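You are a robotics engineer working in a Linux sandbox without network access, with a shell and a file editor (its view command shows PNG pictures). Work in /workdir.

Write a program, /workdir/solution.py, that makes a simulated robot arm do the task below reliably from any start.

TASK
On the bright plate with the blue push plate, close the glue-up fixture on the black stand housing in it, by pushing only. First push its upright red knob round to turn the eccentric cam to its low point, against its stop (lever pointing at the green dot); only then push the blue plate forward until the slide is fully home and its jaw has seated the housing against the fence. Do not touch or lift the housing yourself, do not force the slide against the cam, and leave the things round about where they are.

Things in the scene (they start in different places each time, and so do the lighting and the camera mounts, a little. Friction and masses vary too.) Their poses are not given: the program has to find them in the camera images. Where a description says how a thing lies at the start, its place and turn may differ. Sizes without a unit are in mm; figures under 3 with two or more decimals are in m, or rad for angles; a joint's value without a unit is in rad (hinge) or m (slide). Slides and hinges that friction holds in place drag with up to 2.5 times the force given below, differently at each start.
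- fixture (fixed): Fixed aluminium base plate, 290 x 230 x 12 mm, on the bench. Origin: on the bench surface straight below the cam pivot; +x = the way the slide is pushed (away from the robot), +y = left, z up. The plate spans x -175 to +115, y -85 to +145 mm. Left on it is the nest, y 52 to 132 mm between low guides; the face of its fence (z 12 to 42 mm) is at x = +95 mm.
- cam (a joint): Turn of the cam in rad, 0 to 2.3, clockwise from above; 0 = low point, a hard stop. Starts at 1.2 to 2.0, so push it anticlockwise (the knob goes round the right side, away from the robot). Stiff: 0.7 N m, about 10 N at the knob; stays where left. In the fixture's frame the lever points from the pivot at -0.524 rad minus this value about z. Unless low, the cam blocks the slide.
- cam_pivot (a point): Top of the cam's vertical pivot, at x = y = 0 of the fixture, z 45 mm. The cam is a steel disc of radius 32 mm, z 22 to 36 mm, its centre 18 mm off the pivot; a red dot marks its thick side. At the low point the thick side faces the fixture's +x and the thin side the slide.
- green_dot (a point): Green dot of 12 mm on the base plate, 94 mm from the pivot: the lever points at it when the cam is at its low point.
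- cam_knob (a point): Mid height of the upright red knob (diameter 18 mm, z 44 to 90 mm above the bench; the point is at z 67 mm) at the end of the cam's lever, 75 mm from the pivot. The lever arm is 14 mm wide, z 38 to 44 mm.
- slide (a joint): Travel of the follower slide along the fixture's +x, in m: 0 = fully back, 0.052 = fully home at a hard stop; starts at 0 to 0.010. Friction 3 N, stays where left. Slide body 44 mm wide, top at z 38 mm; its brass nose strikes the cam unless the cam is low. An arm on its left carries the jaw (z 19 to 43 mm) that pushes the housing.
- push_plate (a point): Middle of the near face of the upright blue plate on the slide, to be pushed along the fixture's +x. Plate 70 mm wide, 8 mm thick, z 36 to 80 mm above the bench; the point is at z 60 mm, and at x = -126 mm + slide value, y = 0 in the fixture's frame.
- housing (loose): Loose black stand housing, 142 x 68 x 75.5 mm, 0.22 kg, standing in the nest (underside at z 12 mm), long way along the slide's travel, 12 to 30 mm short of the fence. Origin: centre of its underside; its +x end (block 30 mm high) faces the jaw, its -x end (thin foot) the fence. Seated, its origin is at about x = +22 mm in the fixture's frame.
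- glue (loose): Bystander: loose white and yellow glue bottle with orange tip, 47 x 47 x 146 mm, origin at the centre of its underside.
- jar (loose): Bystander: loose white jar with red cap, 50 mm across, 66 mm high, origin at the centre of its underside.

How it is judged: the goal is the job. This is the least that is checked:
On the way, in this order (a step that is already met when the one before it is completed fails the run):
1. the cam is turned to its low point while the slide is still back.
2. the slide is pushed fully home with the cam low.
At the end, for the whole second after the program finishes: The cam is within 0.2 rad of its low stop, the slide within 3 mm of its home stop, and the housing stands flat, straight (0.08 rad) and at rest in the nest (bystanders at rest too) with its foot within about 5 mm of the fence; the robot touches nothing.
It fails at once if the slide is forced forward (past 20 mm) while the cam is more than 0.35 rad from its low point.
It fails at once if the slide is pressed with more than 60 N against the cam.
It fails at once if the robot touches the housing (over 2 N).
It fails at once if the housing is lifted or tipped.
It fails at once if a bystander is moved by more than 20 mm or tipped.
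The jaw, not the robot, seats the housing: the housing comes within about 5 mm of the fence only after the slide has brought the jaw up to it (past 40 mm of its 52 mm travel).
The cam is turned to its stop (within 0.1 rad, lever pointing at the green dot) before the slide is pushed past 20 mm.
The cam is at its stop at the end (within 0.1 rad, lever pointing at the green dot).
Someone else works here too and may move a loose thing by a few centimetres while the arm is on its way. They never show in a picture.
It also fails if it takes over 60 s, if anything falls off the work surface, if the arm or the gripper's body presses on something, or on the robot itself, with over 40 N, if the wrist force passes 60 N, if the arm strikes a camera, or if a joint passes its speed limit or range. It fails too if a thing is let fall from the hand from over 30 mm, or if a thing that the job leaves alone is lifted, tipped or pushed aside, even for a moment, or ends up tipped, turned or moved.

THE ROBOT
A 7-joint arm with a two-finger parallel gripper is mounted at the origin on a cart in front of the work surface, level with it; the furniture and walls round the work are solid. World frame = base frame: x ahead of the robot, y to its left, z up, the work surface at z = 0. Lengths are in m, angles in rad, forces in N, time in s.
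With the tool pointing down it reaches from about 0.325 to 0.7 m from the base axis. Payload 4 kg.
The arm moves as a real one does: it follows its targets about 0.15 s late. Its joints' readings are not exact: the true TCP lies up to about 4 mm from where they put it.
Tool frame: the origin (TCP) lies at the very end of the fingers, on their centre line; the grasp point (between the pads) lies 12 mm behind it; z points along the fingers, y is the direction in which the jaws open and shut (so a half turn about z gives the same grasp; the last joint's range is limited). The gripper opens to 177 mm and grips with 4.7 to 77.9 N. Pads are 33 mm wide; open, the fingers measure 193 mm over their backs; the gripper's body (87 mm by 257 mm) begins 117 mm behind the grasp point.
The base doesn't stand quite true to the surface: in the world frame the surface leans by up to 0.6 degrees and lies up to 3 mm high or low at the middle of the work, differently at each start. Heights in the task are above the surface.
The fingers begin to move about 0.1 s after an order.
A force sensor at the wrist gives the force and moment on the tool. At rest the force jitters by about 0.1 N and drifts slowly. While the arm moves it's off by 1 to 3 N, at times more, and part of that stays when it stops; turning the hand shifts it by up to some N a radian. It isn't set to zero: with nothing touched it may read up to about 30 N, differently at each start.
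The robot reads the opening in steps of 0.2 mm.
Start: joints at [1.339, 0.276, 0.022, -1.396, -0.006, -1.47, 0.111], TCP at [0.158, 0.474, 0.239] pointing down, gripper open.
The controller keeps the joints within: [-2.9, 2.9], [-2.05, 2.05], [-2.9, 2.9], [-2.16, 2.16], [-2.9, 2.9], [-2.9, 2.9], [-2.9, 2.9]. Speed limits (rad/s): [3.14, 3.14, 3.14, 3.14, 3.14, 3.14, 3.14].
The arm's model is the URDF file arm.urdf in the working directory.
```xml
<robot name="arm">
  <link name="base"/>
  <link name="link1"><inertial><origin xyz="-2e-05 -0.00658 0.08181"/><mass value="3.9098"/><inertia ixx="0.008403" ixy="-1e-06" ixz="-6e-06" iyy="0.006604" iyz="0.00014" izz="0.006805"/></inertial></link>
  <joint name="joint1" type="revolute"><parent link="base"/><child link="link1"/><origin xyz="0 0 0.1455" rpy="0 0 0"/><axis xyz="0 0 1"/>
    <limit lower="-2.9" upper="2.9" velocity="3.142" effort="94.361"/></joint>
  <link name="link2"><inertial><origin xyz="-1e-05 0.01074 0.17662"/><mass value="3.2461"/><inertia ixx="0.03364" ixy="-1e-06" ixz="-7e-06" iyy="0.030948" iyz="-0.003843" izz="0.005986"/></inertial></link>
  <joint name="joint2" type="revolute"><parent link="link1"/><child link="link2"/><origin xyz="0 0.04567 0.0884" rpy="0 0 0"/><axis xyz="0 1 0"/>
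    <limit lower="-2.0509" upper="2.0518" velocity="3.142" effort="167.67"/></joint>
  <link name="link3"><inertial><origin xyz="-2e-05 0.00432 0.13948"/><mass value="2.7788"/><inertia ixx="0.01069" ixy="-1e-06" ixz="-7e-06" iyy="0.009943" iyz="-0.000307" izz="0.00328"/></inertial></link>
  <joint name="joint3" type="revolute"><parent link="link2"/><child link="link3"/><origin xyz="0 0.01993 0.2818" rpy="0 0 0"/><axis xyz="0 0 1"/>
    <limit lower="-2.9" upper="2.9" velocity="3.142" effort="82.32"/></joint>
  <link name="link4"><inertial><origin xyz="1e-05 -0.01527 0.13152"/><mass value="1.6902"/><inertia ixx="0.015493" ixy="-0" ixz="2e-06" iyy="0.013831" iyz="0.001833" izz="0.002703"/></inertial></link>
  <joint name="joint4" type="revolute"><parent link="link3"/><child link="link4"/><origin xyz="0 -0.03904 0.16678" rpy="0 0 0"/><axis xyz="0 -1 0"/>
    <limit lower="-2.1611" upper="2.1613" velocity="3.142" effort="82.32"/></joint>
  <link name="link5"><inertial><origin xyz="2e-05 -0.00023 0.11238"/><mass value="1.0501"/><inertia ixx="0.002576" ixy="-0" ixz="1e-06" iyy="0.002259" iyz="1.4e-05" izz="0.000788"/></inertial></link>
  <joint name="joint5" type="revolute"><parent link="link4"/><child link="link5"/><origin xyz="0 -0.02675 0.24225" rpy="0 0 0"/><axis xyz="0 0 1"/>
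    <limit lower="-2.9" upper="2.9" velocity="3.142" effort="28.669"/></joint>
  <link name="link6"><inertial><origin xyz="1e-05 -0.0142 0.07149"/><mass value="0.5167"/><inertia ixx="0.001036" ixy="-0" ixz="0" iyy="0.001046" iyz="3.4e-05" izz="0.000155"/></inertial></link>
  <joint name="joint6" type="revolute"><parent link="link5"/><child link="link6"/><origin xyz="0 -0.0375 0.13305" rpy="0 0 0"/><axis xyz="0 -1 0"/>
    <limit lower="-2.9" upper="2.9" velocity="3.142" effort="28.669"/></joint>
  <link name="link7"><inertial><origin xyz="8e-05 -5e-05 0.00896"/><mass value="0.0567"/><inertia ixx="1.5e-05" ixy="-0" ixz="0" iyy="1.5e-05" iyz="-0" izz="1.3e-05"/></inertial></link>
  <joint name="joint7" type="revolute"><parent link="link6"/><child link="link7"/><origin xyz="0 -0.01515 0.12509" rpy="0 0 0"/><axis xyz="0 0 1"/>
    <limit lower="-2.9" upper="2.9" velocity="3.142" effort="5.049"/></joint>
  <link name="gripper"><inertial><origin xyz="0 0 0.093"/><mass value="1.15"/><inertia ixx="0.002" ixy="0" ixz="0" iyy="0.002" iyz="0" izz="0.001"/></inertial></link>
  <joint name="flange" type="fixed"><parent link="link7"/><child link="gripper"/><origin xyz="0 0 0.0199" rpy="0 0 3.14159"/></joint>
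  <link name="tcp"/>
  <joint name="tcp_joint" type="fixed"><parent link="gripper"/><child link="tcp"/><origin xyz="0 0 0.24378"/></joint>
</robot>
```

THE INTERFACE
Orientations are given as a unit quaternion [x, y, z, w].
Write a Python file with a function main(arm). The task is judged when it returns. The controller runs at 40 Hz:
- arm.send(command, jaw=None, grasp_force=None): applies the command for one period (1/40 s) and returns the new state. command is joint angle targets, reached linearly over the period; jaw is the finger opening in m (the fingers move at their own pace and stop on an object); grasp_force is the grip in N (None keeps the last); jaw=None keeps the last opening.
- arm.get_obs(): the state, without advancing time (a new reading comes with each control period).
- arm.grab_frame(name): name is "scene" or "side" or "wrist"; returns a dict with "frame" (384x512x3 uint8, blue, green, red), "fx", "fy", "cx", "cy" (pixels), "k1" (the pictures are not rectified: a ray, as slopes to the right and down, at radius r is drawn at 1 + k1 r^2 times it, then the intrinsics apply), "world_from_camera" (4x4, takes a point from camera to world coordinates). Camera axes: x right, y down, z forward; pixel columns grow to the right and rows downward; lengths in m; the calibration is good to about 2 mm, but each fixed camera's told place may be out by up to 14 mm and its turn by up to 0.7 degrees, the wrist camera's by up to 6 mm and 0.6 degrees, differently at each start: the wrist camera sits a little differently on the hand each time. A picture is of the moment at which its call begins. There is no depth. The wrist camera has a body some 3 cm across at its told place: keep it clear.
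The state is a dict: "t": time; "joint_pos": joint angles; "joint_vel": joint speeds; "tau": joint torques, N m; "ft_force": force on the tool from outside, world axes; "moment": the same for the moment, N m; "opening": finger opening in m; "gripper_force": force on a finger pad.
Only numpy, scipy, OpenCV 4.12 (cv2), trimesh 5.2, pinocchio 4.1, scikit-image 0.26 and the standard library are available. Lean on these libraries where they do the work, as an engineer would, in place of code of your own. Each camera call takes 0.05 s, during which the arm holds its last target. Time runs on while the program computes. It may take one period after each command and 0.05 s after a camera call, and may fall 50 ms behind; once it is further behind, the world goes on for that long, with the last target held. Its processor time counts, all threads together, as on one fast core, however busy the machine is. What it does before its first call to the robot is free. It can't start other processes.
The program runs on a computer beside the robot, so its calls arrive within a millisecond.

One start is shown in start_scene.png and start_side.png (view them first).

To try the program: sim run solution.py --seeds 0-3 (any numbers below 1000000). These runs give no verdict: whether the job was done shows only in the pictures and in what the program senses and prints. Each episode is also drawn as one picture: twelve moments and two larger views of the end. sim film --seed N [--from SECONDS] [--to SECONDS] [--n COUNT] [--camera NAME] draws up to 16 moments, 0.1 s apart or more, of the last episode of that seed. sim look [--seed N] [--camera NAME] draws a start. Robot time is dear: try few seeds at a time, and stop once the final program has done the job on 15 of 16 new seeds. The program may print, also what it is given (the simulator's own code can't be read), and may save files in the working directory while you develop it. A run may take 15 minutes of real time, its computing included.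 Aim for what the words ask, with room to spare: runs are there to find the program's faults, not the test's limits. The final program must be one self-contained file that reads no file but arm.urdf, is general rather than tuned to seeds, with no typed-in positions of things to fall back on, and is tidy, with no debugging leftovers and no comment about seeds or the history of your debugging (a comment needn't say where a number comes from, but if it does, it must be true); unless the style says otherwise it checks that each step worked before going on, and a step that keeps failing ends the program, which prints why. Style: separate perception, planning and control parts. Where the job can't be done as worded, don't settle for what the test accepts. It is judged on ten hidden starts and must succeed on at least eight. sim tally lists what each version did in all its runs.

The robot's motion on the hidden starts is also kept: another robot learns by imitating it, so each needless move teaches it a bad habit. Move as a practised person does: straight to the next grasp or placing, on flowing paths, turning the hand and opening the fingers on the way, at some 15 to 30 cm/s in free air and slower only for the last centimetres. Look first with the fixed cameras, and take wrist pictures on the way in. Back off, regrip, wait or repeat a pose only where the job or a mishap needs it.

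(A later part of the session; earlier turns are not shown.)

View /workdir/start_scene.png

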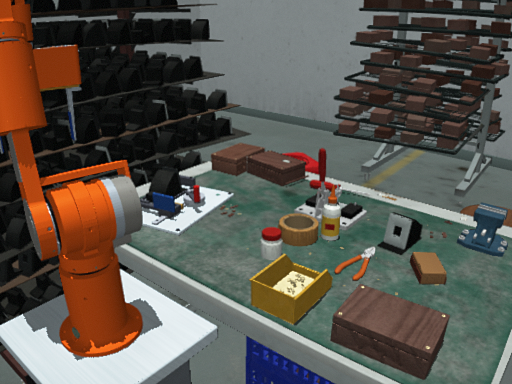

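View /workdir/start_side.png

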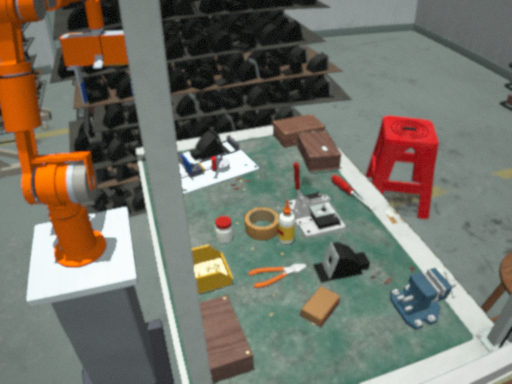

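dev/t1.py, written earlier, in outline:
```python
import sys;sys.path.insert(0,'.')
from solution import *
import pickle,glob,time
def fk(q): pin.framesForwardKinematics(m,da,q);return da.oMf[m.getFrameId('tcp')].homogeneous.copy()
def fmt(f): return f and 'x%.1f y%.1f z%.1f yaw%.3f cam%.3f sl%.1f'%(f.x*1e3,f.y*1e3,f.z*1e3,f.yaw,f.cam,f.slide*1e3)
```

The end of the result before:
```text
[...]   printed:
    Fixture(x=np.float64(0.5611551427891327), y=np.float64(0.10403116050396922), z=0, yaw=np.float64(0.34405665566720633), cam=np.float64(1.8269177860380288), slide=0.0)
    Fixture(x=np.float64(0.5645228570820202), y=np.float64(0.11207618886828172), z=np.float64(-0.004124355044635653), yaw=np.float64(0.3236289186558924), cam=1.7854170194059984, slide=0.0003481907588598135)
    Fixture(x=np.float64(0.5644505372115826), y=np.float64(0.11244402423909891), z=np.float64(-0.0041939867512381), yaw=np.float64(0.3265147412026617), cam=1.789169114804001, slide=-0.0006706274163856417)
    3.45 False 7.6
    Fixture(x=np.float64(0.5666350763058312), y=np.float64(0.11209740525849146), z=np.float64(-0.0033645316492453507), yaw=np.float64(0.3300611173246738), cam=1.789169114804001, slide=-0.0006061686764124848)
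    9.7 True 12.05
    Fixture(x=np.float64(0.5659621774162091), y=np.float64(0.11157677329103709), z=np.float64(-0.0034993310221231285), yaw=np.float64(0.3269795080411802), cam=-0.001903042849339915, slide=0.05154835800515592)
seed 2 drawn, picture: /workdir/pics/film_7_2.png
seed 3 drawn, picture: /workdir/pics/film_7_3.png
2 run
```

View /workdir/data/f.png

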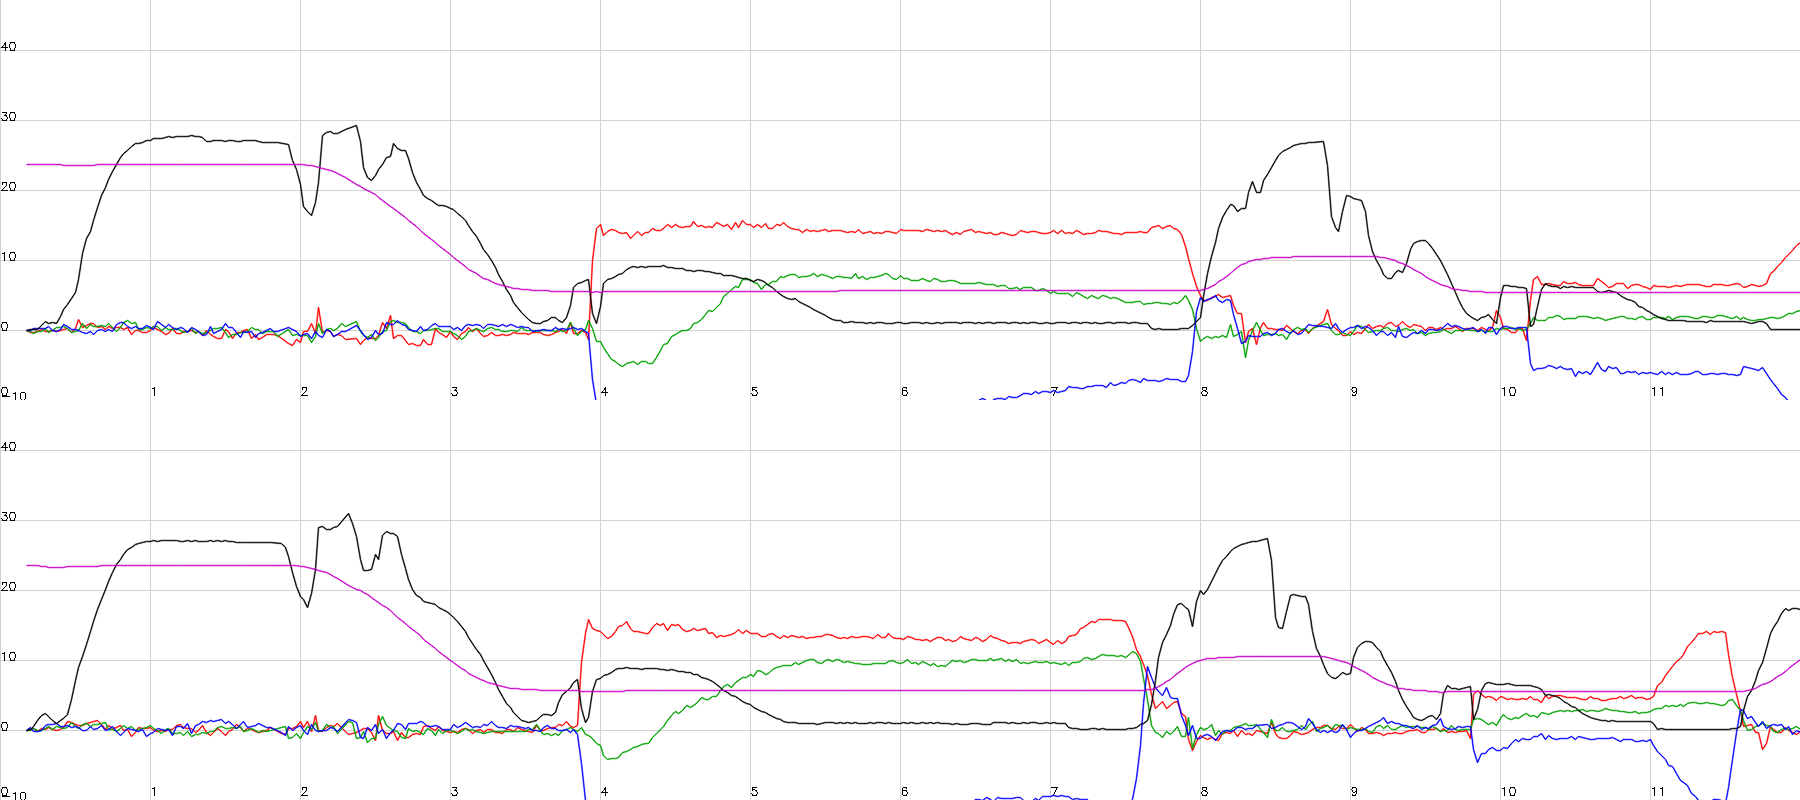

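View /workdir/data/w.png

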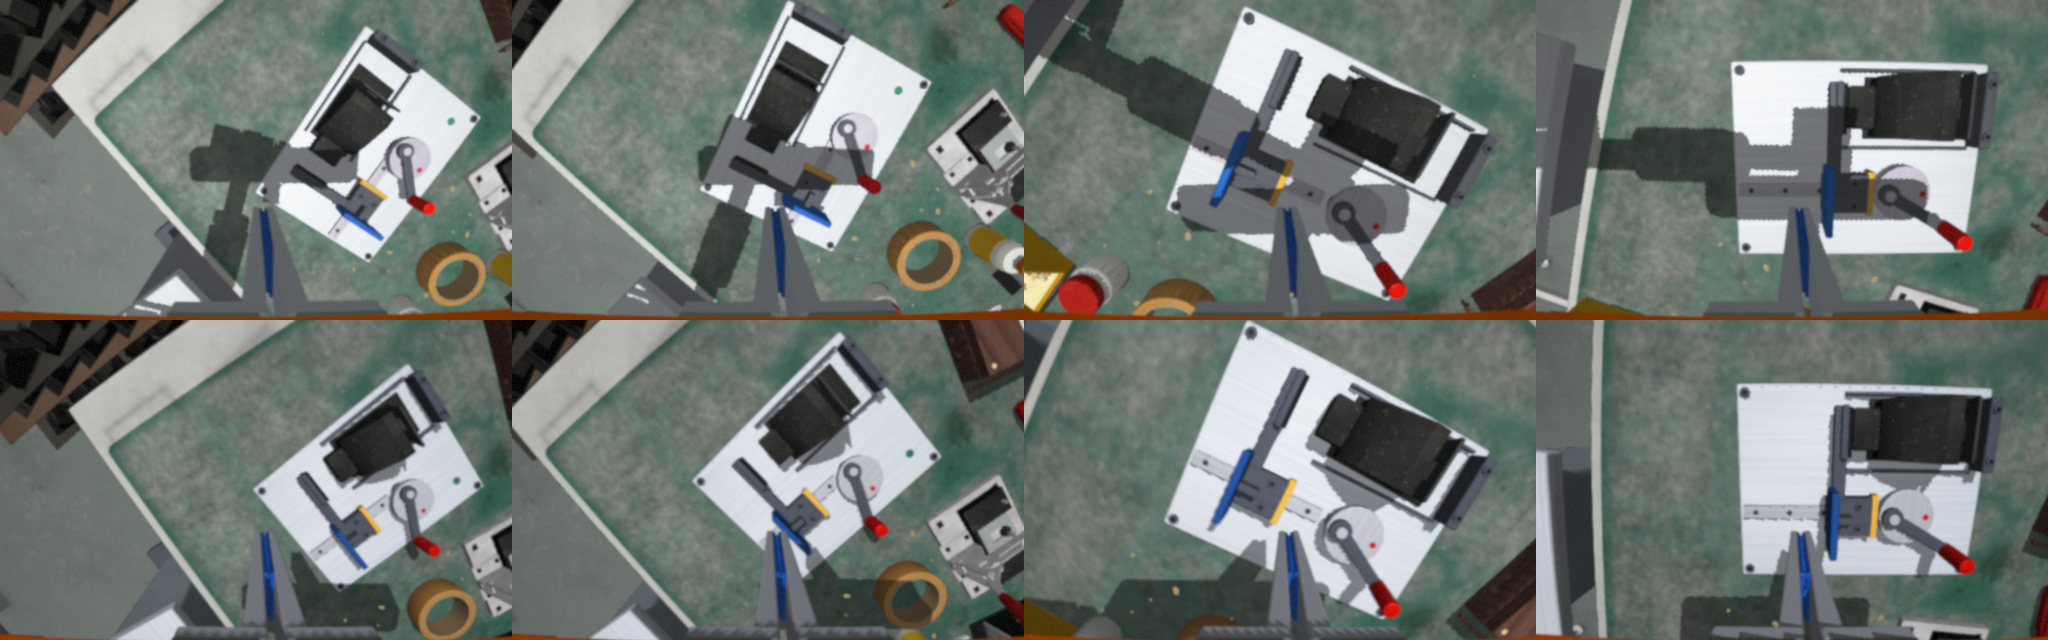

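```bash
cd /workdir; cat > dev/defl.py <<'E'
import sys;sys.path.insert(0,'dev')
from t1 import *
np.set_printoptions(precision=1,suppress=True,linewidth=200)
f=sorted(glob.glob('data/run_*'))[int(sys.argv[1])];L=pickle.load(open(f,'rb'));F0=L['send'][0][1]['ft_force']
prev=None
for q,o in L['send'][::int(sys.argv[4])]:
    C,M=fk(q),fk(o['joint_pos']);R=C[:3,:3]
    if float(sys.argv[2])<o['t']<float(sys.argv[3]): print('%.2f'%o['t'],'err',R.T@(M[:3,3]-C[:3,3])*1e3,'rot',pin.log3(R.T@M[:3,:3])*1e3,'F',R.T@(o['ft_force']-F0),'dq',(o['joint_pos']-q)*1e3,'op %.1f'%(o['opening']*1e3),'M',M[:3,3]*1e3)
E
python dev/defl.py -1 3.3 12 5
```

```text
3.40 err [ 0.2  0.2 -2.8] rot [-0.2  1.7 -1.8] F [-0.2 -0.   0.6] dq [-1.8 -3.8  1.6  2.4  0.2 -4.8 -2.4] op 0.5 M [536.1  85.8  60. ]
3.52 err [ 0.5 -2.4 -0.9] rot [-0.2  1.1 27.1] F [0.1 0.2 0.3] dq [ 3.1 -4.3  1.  -4.1  0.1  0.8 31. ] op 0.5 M [536.1  86.5  58.1]
3.65 err [-0.2 -8.4  0.9] rot [ 2.2 -1.9 78.7] F [-0.4 -0.2  0.7] dq [ 10.3  -9.3   0.7 -18.    0.4   5.9  89.7] op 0.5 M [535.6  85.9  56.3]
3.77 err [  0.2 -13.6   1.4] rot [  4.   -3.2 142.3] F [ 0.2 -1.2  0.1] dq [ 15.  -16.5   0.7 -31.5   0.7   9.9 158. ] op 0.5 M [539.2  83.3  55.8]
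3.90 err [  0.7 -18.6   1.5] rot [ 10.6  -5.5 168.7] F [  1.8 -13.5 -10.2] dq [ 15.9 -21.9   1.1 -41.2   2.1   7.5 185.1] op 0.5 M [544.1  80.2  55.6]
4.03 err [  1.3 -22.1   1.5] rot [ 17.4  -6.5 176.5] F [ -1.2 -13.9 -11.3] dq [ 14.3 -25.5   0.8 -47.6   2.9   3.7 190.8] op 0.5 M [550.6  76.8  55.7]
4.15 err [  1.6 -22.3   1.5] rot [ 19.   -4.8 179.5] F [ -0.4 -15.  -12.1] dq [ 10.  -27.1  -0.1 -50.9   2.5   4.3 189.1] op 0.5 M [560.7  73.7  55.7]
4.28 err [  1.7 -22.    1.4] rot [ 19.5  -3.4 180.7] F [  0.5 -13.8 -11.8] dq [  5.9 -27.8  -0.9 -52.7   1.2   5.2 186. ] op 0.5 M [571.5  72.   55.8]
4.40 err [  1.9 -21.8   1.3] rot [ 19.6  -0.8 182.5] F [  2.7 -14.5 -11.2] dq [  0.8 -28.   -1.1 -53.4   0.9   5.8 182.8] op 0.5 M [582.5  71.9  55.8]
4.53 err [  2.  -21.8   1.3] rot [ 19.6   2.1 182.6] F [  5.1 -14.2 -12.2] dq [ -4.3 -27.5  -1.1 -52.8   0.8   5.7 177.9] op 0.5 M [593.   73.4  55.9]
4.65 err [  1.7 -20.9   1.2] rot [ 19.2   4.9 156.9] F [  6.  -13.2 -12.6] dq [ -8.4 -24.2  -1.1 -47.2   0.8   3.2 148. ] op 0.5 M [602.8  76.1  56. ]
4.78 err [  1.4 -19.3   1.2] rot [ 19.2   5.8 129.7] F [  6.4 -12.3 -11.8] dq [ -9.6 -19.5  -1.7 -39.1  -0.3  -0.4 119.6] op 0.5 M [610.9  79.6  56. ]
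4.90 err [  1.  -18.    1.1] rot [ 19.7   6.6 100.8] F [  8.1 -13.  -11.8] dq [ -9.2 -14.9  -3.5 -31.   -0.5  -4.3  89.6] op 0.5 M [616.8  82.8  56.1]
5.03 err [  0.7 -16.6   1. ] rot [20.4  7.  70.8] F [  8.6 -12.9 -11.6] dq [ -7.8 -10.5  -5.2 -23.4  -0.7  -8.1  59.6] op 0.5 M [620.8  85.4  56.1]
5.15 err [  0.4 -15.2   1. ] rot [20.9  7.2 43.4] F [  9.2 -13.2 -11.6] dq [ -6.1  -6.8  -6.5 -17.   -0.7 -11.3  32.8] op 0.5 M [623.3  87.2  56.2]
5.28 err [  0.3 -15.1   1. ] rot [21.4  7.4 34.3] F [  9.6 -12.9 -11.8] dq [ -5.5  -5.6  -7.4 -14.9  -0.7 -12.6  23.4] op 0.5 M [624.6  88.1  56.2]
5.40 err [  0.3 -15.4   1. ] rot [21.8  7.6 32.6] F [ 10.3 -12.7 -11.5] dq [ -5.4  -5.3  -8.2 -14.5  -0.7 -13.   21.3] op 0.5 M [625.5  88.8  56.2]
5.53 err [  0.3 -15.6   1. ] rot [21.9  7.8 32.6] F [ 10.5 -13.  -11.4] dq [ -5.6  -5.2  -8.7 -14.4  -0.7 -13.1  20.8] op 0.5 M [626.5  89.6  56.2]
5.65 err [  0.3 -15.8   0.9] rot [22.1  7.8 32.6] F [ 10.2 -12.5 -11. ] dq [ -5.7  -5.1  -8.8 -14.3  -1.2 -13.1  20.6] op 0.5 M [627.4  90.4  56.2]
5.78 err [  0.3 -16.    0.9] rot [22.2  7.9 32.8] F [  9.8 -12.8 -11.3] dq [ -6.   -5.   -9.  -14.2  -1.5 -13.1  20.6] op 0.5 M [628.3  91.2  56.2]
5.90 err [  0.3 -16.2   0.9] rot [22.3  7.9 33. ] F [  9.8 -12.6 -11.2] dq [ -6.2  -5.   -9.1 -14.1  -1.8 -13.1  20.6] op 0.5 M [629.3  92.1  56.3]
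6.03 err [  0.3 -16.4   0.9] rot [22.3  8.  33.2] F [  9.9 -12.4 -11.2] dq [ -6.4  -4.9  -9.3 -14.   -2.1 -13.   20.5] op 0.5 M [630.2  93.   56.3]
6.15 err [  0.3 -16.6   0.9] rot [22.4  8.  33.3] F [ 10.1 -12.2 -10.8] dq [ -6.6  -4.8  -9.4 -13.9  -2.5 -13.   20.5] op 0.5 M [631.1  93.9  56.3]
6.28 err [  0.3 -16.8   0.9] rot [22.5  8.1 33.5] F [  9.6 -12.7 -10.6] dq [ -6.8  -4.8  -9.6 -13.8  -2.8 -12.9  20.5] op 0.5 M [631.9  94.7  56.3]
6.40 err [  0.3 -17.2   0.8] rot [23.2  7.9 33.2] F [ 10.3 -12.8 -10.6] dq [ -7.   -4.7  -9.6 -13.8  -3.9 -13.1  20.4] op 0.5 M [632.7  95.5  56.3]
6.53 err [  0.3 -17.6   0.8] rot [24.1  7.6 32.9] F [ 10.2 -12.5 -10.4] dq [ -7.   -4.6  -9.6 -13.8  -5.1 -13.3  20.4] op 0.5 M [633.5  96.3  56.4]
6.65 err [  0.3 -17.9   0.8] rot [24.6  7.4 32.7] F [ 10.4 -12.5 -10. ] dq [ -7.1  -4.5  -9.7 -13.8  -6.  -13.3  20.4] op 0.5 M [634.2  97.1  56.4]
6.78 err [  0.3 -18.1   0.8] rot [24.7  7.5 32.9] F [ 10.3 -11.9 -10.1] dq [ -7.4  -4.4  -9.9 -13.7  -6.3 -13.2  20.3] op 0.5 M [635.   98.   56.4]
6.90 err [  0.3 -18.3   0.8] rot [24.7  7.5 33.2] F [ 10.1 -12.2 -10.2] dq [ -7.6  -4.3 -10.1 -13.5  -6.7 -13.   20.4] op 0.5 M [635.8  99.   56.4]
7.03 err [  0.3 -18.6   0.7] rot [24.8  7.5 33.5] F [ 10.  -11.7  -9.8] dq [ -7.9  -4.3 -10.2 -13.4  -7.  -12.9  20.3] op 0.5 M [636.6  99.9  56.4]
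7.15 err [  0.3 -19.2   0.7] rot [25.6  7.8 33.8] F [ 10.1 -12.9 -10.3] dq [ -8.2  -4.2 -10.6 -13.4  -7.7 -13.3  20.3] op 0.5 M [637.1 100.5  56.5]
7.28 err [  0.4 -20.4   0.7] rot [27.7  8.5 30.8] F [ 10.4 -14.8 -11.3] dq [ -8.5  -3.8 -11.3 -13.1  -8.7 -14.8  16.7] op 0.5 M [637.3 100.4  56.4]
7.40 err [  0.3 -18.3   0.7] rot [28.8  8.8 17.4] F [ 10.8 -15.2 -11. ] dq [ -5.4  -0.1 -11.8  -6.6  -9.3 -18.5   6.1] op 0.5 M [637.3 100.3  56.5]
7.53 err [  0.2 -13.8   5.5] rot [28.6  8.9 11.3] F [ 10.7 -14.2 -10.9] dq [ -0.    9.5 -11.8  -2.2  -9.5 -13.2   5.5] op 0.5 M [637.4 100.3  56.5]
7.65 err [ -1.5 -11.8  20.8] rot [25.3 10.1  0.4] F [ 4.4 -8.   8.8] dq [ -1.5  25.5 -11.4 -15.4  -6.6  17.2  -7.4] op 0.5 M [637.1 100.3  57.2]
7.78 err [-9.1 -7.2 27.7] rot [ 22.4   6.6 -30.8] F [-0.3 -3.2  6. ] dq [ -6.6  44.   -6.3  -1.  -10.   25.3 -39.2] op 0.5 M [635.9 101.7  68.7]
7.90 err [-21.3   4.4  15.7] rot [ 10.3  -0.2 -86.2] F [-1.1 -1.9  0.6] dq [ -13.5   59.5   -3.2   59.    -6.8   -6.7 -101.2] op 0.5 M [631.4 105.6  89. ]
8.03 err [-27.4  18.5   4.6] rot [   1.4   -1.9 -148. ] F [ 0.3  1.  -0.8] dq [ -17.8   72.9   -1.8  110.4   -2.9  -37.5 -167.9] op 0.5 M [614.6 111.2 100.6]
8.15 err [-27.6  27.5   1.7] rot [   1.4   -1.6 -182.7] F [-0.5  0.6 -0.3] dq [ -22.4   81.1   -1.6  127.4   -3.   -46.8 -207.1] op 0.5 M [587.2 113.6 103.5]
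8.28 err [-23.2  33.2   0.8] rot [   1.1   -1.7 -191.6] F [ 0.6 -0.1  0.4] dq [ -25.8   81.2   -1.6  124.8   -3.1  -44.2 -219.2] op 0.5 M [555.1 116.  104.4]
8.45 err [-10.5  23.1  -0.1] rot [   3.3   -1.5 -120.9] F [-1.1  0.6  0.8] dq [ -16.9   51.7   -1.6   76.7   -2.5  -28.2 -139. ] op 0.5 M [508.  120.1 105.3]
8.57 err [-8.4 27.6  0.1] rot [  -1.    -1.4 -129.6] F [-0.1  1.2  1. ] dq [ -21.7   55.    -1.1   78.3   -2.6  -22.5 -151.9] op 0.5 M [486.5 121.7 105.1]
8.70 err [-4.8 18.8 -0.7] rot [  2.6  -2.  -89.1] F [0.1 0.5 0.4] dq [ -15.9   38.4   -1.2   55.3   -2.3  -19.8 -105.5] op 0.5 M [462.5 122.8 105.3]
8.82 err [-1.9  8.4 -7. ] rot [  2.6  -1.9 -39.3] F [ 0.3 -0.6 -0.1] dq [ -6.5  11.3  -1.   36.4  -1.3 -28.1 -46.4] op 0.5 M [446.8 124.1 104.3]
8.95 err [ -0.6   2.5 -16. ] rot [ 0.9 -1.6 -8. ] F [ 0.6 -0.2  0.8] dq [ -0.8 -12.2  -1.   31.8  -0.6 -45.4  -9.7] op 0.5 M [440.4 124.6  97.7]
9.07 err [ -0.2   1.4 -20. ] rot [-3.1 -0.2  1.3] F [ 0.1 -0.3 -0. ] dq [  0.4 -23.7  -1.1  28.9   0.2 -49.6   0.4] op 0.5 M [439.3 124.9  85.2]
9.20 err [ -0.1   0.7 -13.6] rot [-2.3  0.3  3.8] F [0.7 0.5 1.3] dq [  0.5 -17.6  -1.   17.8   0.7 -33.2   2.8] op 0.5 M [438.5 124.9  70. ]
9.32 err [ 0.1  0.2 -4.8] rot [-1.   0.4  3.4] F [0.3 0.5 0.9] dq [  0.5  -6.5  -0.7   5.9   0.7 -11.3   2.7] op 0.5 M [438.  125.   59.9]
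9.45 err [ 0.4 -2.  -1.4] rot [-0.7  0.6  2.4] F [ 0.5 -0.   0.6] dq [ 1.8 -6.1 -0.4 -4.3  0.9 -0.9  3.4] op 0.5 M [438.1 125.3  56.6]
9.57 err [ 0.5 -8.   0.7] rot [2.4 0.  0.2] F [ 0.2 -0.2  0.8] dq [  5.  -12.2  -0.1 -20.2   1.2   5.6   4.5] op 0.5 M [438.3 125.5  54.5]
9.70 err [ 1.  -9.1  0.7] rot [ 0.6  0.8 -0.4] F [0.1 0.4 0.1] dq [  6.1 -15.6  -0.1 -25.4   1.5   9.4   4.9] op 0.5 M [444.6 126.7  54.5]
9.82 err [  0.7 -10.2   0.6] rot [ 3.   0.4 -2.6] F [ 1.5 -5.1 -2.8] dq [  5.6 -16.2   0.  -26.1   1.8   7.1   2.3] op 0.5 M [450.9 127.3  54.6]
9.95 err [  0.7 -10.5   0.5] rot [ 3.7  0.5 -1.5] F [ 1.  -4.6 -2.6] dq [  5.2 -16.4   0.3 -26.5   2.1   6.7   3.1] op 0.5 M [458.  128.3  54.6]
10.07 err [ 0.7 -9.8  0.5] rot [ 2.5  0.8 -1.8] F [ 1.5 -4.6 -1.9] dq [  4.7 -16.1   0.4 -26.2   1.9   7.8   2.4] op 0.5 M [466.2 129.4  54.7]
10.20 err [ 0.7 -8.9  0.4] rot [ 1.7  0.9 -2.4] F [ 1.9 -4.8 -1.4] dq [  4.2 -15.1   0.4 -24.7   1.7   8.1   1.5] op 0.5 M [474.1 130.4  54.8]
10.32 err [ 0.7 -7.1  0.4] rot [ 1.6  0.9 -2.7] F [ 2.2 -4.5 -0.8] dq [  3.2 -11.7   0.4 -19.4   1.6   6.4   0.3] op 0.5 M [481.  131.3  54.8]
10.45 err [ 0.7 -4.6  0.3] rot [ 1.2  1.  -2.8] F [ 2.7 -4.6 -1.2] dq [  2.2  -7.5   0.4 -12.6   1.4   4.2  -0.9] op 0.5 M [486.4 132.1  54.8]
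10.57 err [ 0.7 -2.7  0.3] rot [ 1.1  1.  -2.8] F [ 2.7 -4.3 -1.2] dq [ 1.4 -4.   0.4 -7.2  1.3  2.3 -1.7] op 0.5 M [489.8 132.5  54.9]
10.70 err [ 0.7 -2.3  0.3] rot [ 1.2  1.  -2.9] F [ 3.  -4.2 -1.3] dq [ 1.2 -3.1  0.4 -5.7  1.3  1.7 -2. ] op 0.5 M [491.7 132.8  54.9]
10.82 err [ 0.7 -2.2  0.3] rot [ 1.3  1.  -2.9] F [ 2.6 -4.6 -1.3] dq [ 1.1 -3.   0.4 -5.5  1.3  1.5 -2. ] op 0.5 M [493.3 133.   54.9]
10.95 err [ 0.7 -2.2  0.3] rot [ 1.2  1.  -2.9] F [ 2.5 -4.6 -1.6] dq [ 1.1 -2.9  0.4 -5.4  1.3  1.5 -2. ] op 0.5 M [494.8 133.2  54.9]
11.07 err [ 0.7 -2.9  0.3] rot [ 2.8  0.7 -3.1] F [ 3.1 -6.8 -3.6] dq [ 1.3 -3.1  0.4 -5.7  1.4  0.1 -2.1] op 0.5 M [495.6 133.3  54.9]
11.20 err [ 0.7 -4.4  0.3] rot [ 6.   0.1 -3.6] F [  3.6 -10.2  -7.2] dq [ 1.7 -3.6  0.6 -6.5  1.6 -2.9 -2.1] op 0.5 M [495.6 133.3  54.9]
11.32 err [ 0.7 -4.8  0.3] rot [ 9.1 -0.4 -3.8] F [  3.8 -13.7 -10.2] dq [ 1.6 -1.9  0.8 -3.7  1.8 -7.1 -2.4] op 0.5 M [495.5 133.2  54.9]
11.45 err [ 0.7 -1.   0.7] rot [ 9.8 -0.5 -3.8] F [  3.6 -13.8 -10.1] dq [ -0.1   6.3   0.8   8.1   1.6 -11.6  -4. ] op 0.5 M [495.5 133.2  54.9]
11.57 err [0.7 4.  5.8] rot [ 7.4 -0.  -4. ] F [ 3.5 -5.1 -0.4] dq [-2.2 19.8  1.  13.6  0.9 -1.  -5.9] op 0.5 M [495.5 133.2  55. ]
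11.70 err [-0.7  8.1 15.2] rot [-1.9 -0.4 -1.9] F [0.5 0.3 1.1] dq [-4.7 30.9  0.8  1.2 -2.4 31.5 -4.6] op 0.5 M [495.9 131.9  59.8]
11.82 err [-1.7  7.8 23.4] rot [-1.8 -1.2 -0.2] F [-0.2 -0.1  0.8] dq [ -6.   38.    0.8 -13.5  -3.6  53.   -3.6] op 0.5 M [490.5 130.2  72.6]
11.95 err [-2.3  5.3 24.8] rot [ 3.1 -3.6 -1.3] F [ 0.2  0.4 -0.7] dq [ -5.2  36.5   0.8 -20.3  -4.6  52.8  -3.6] op 0.5 M [483.  128.5  92. ]
```

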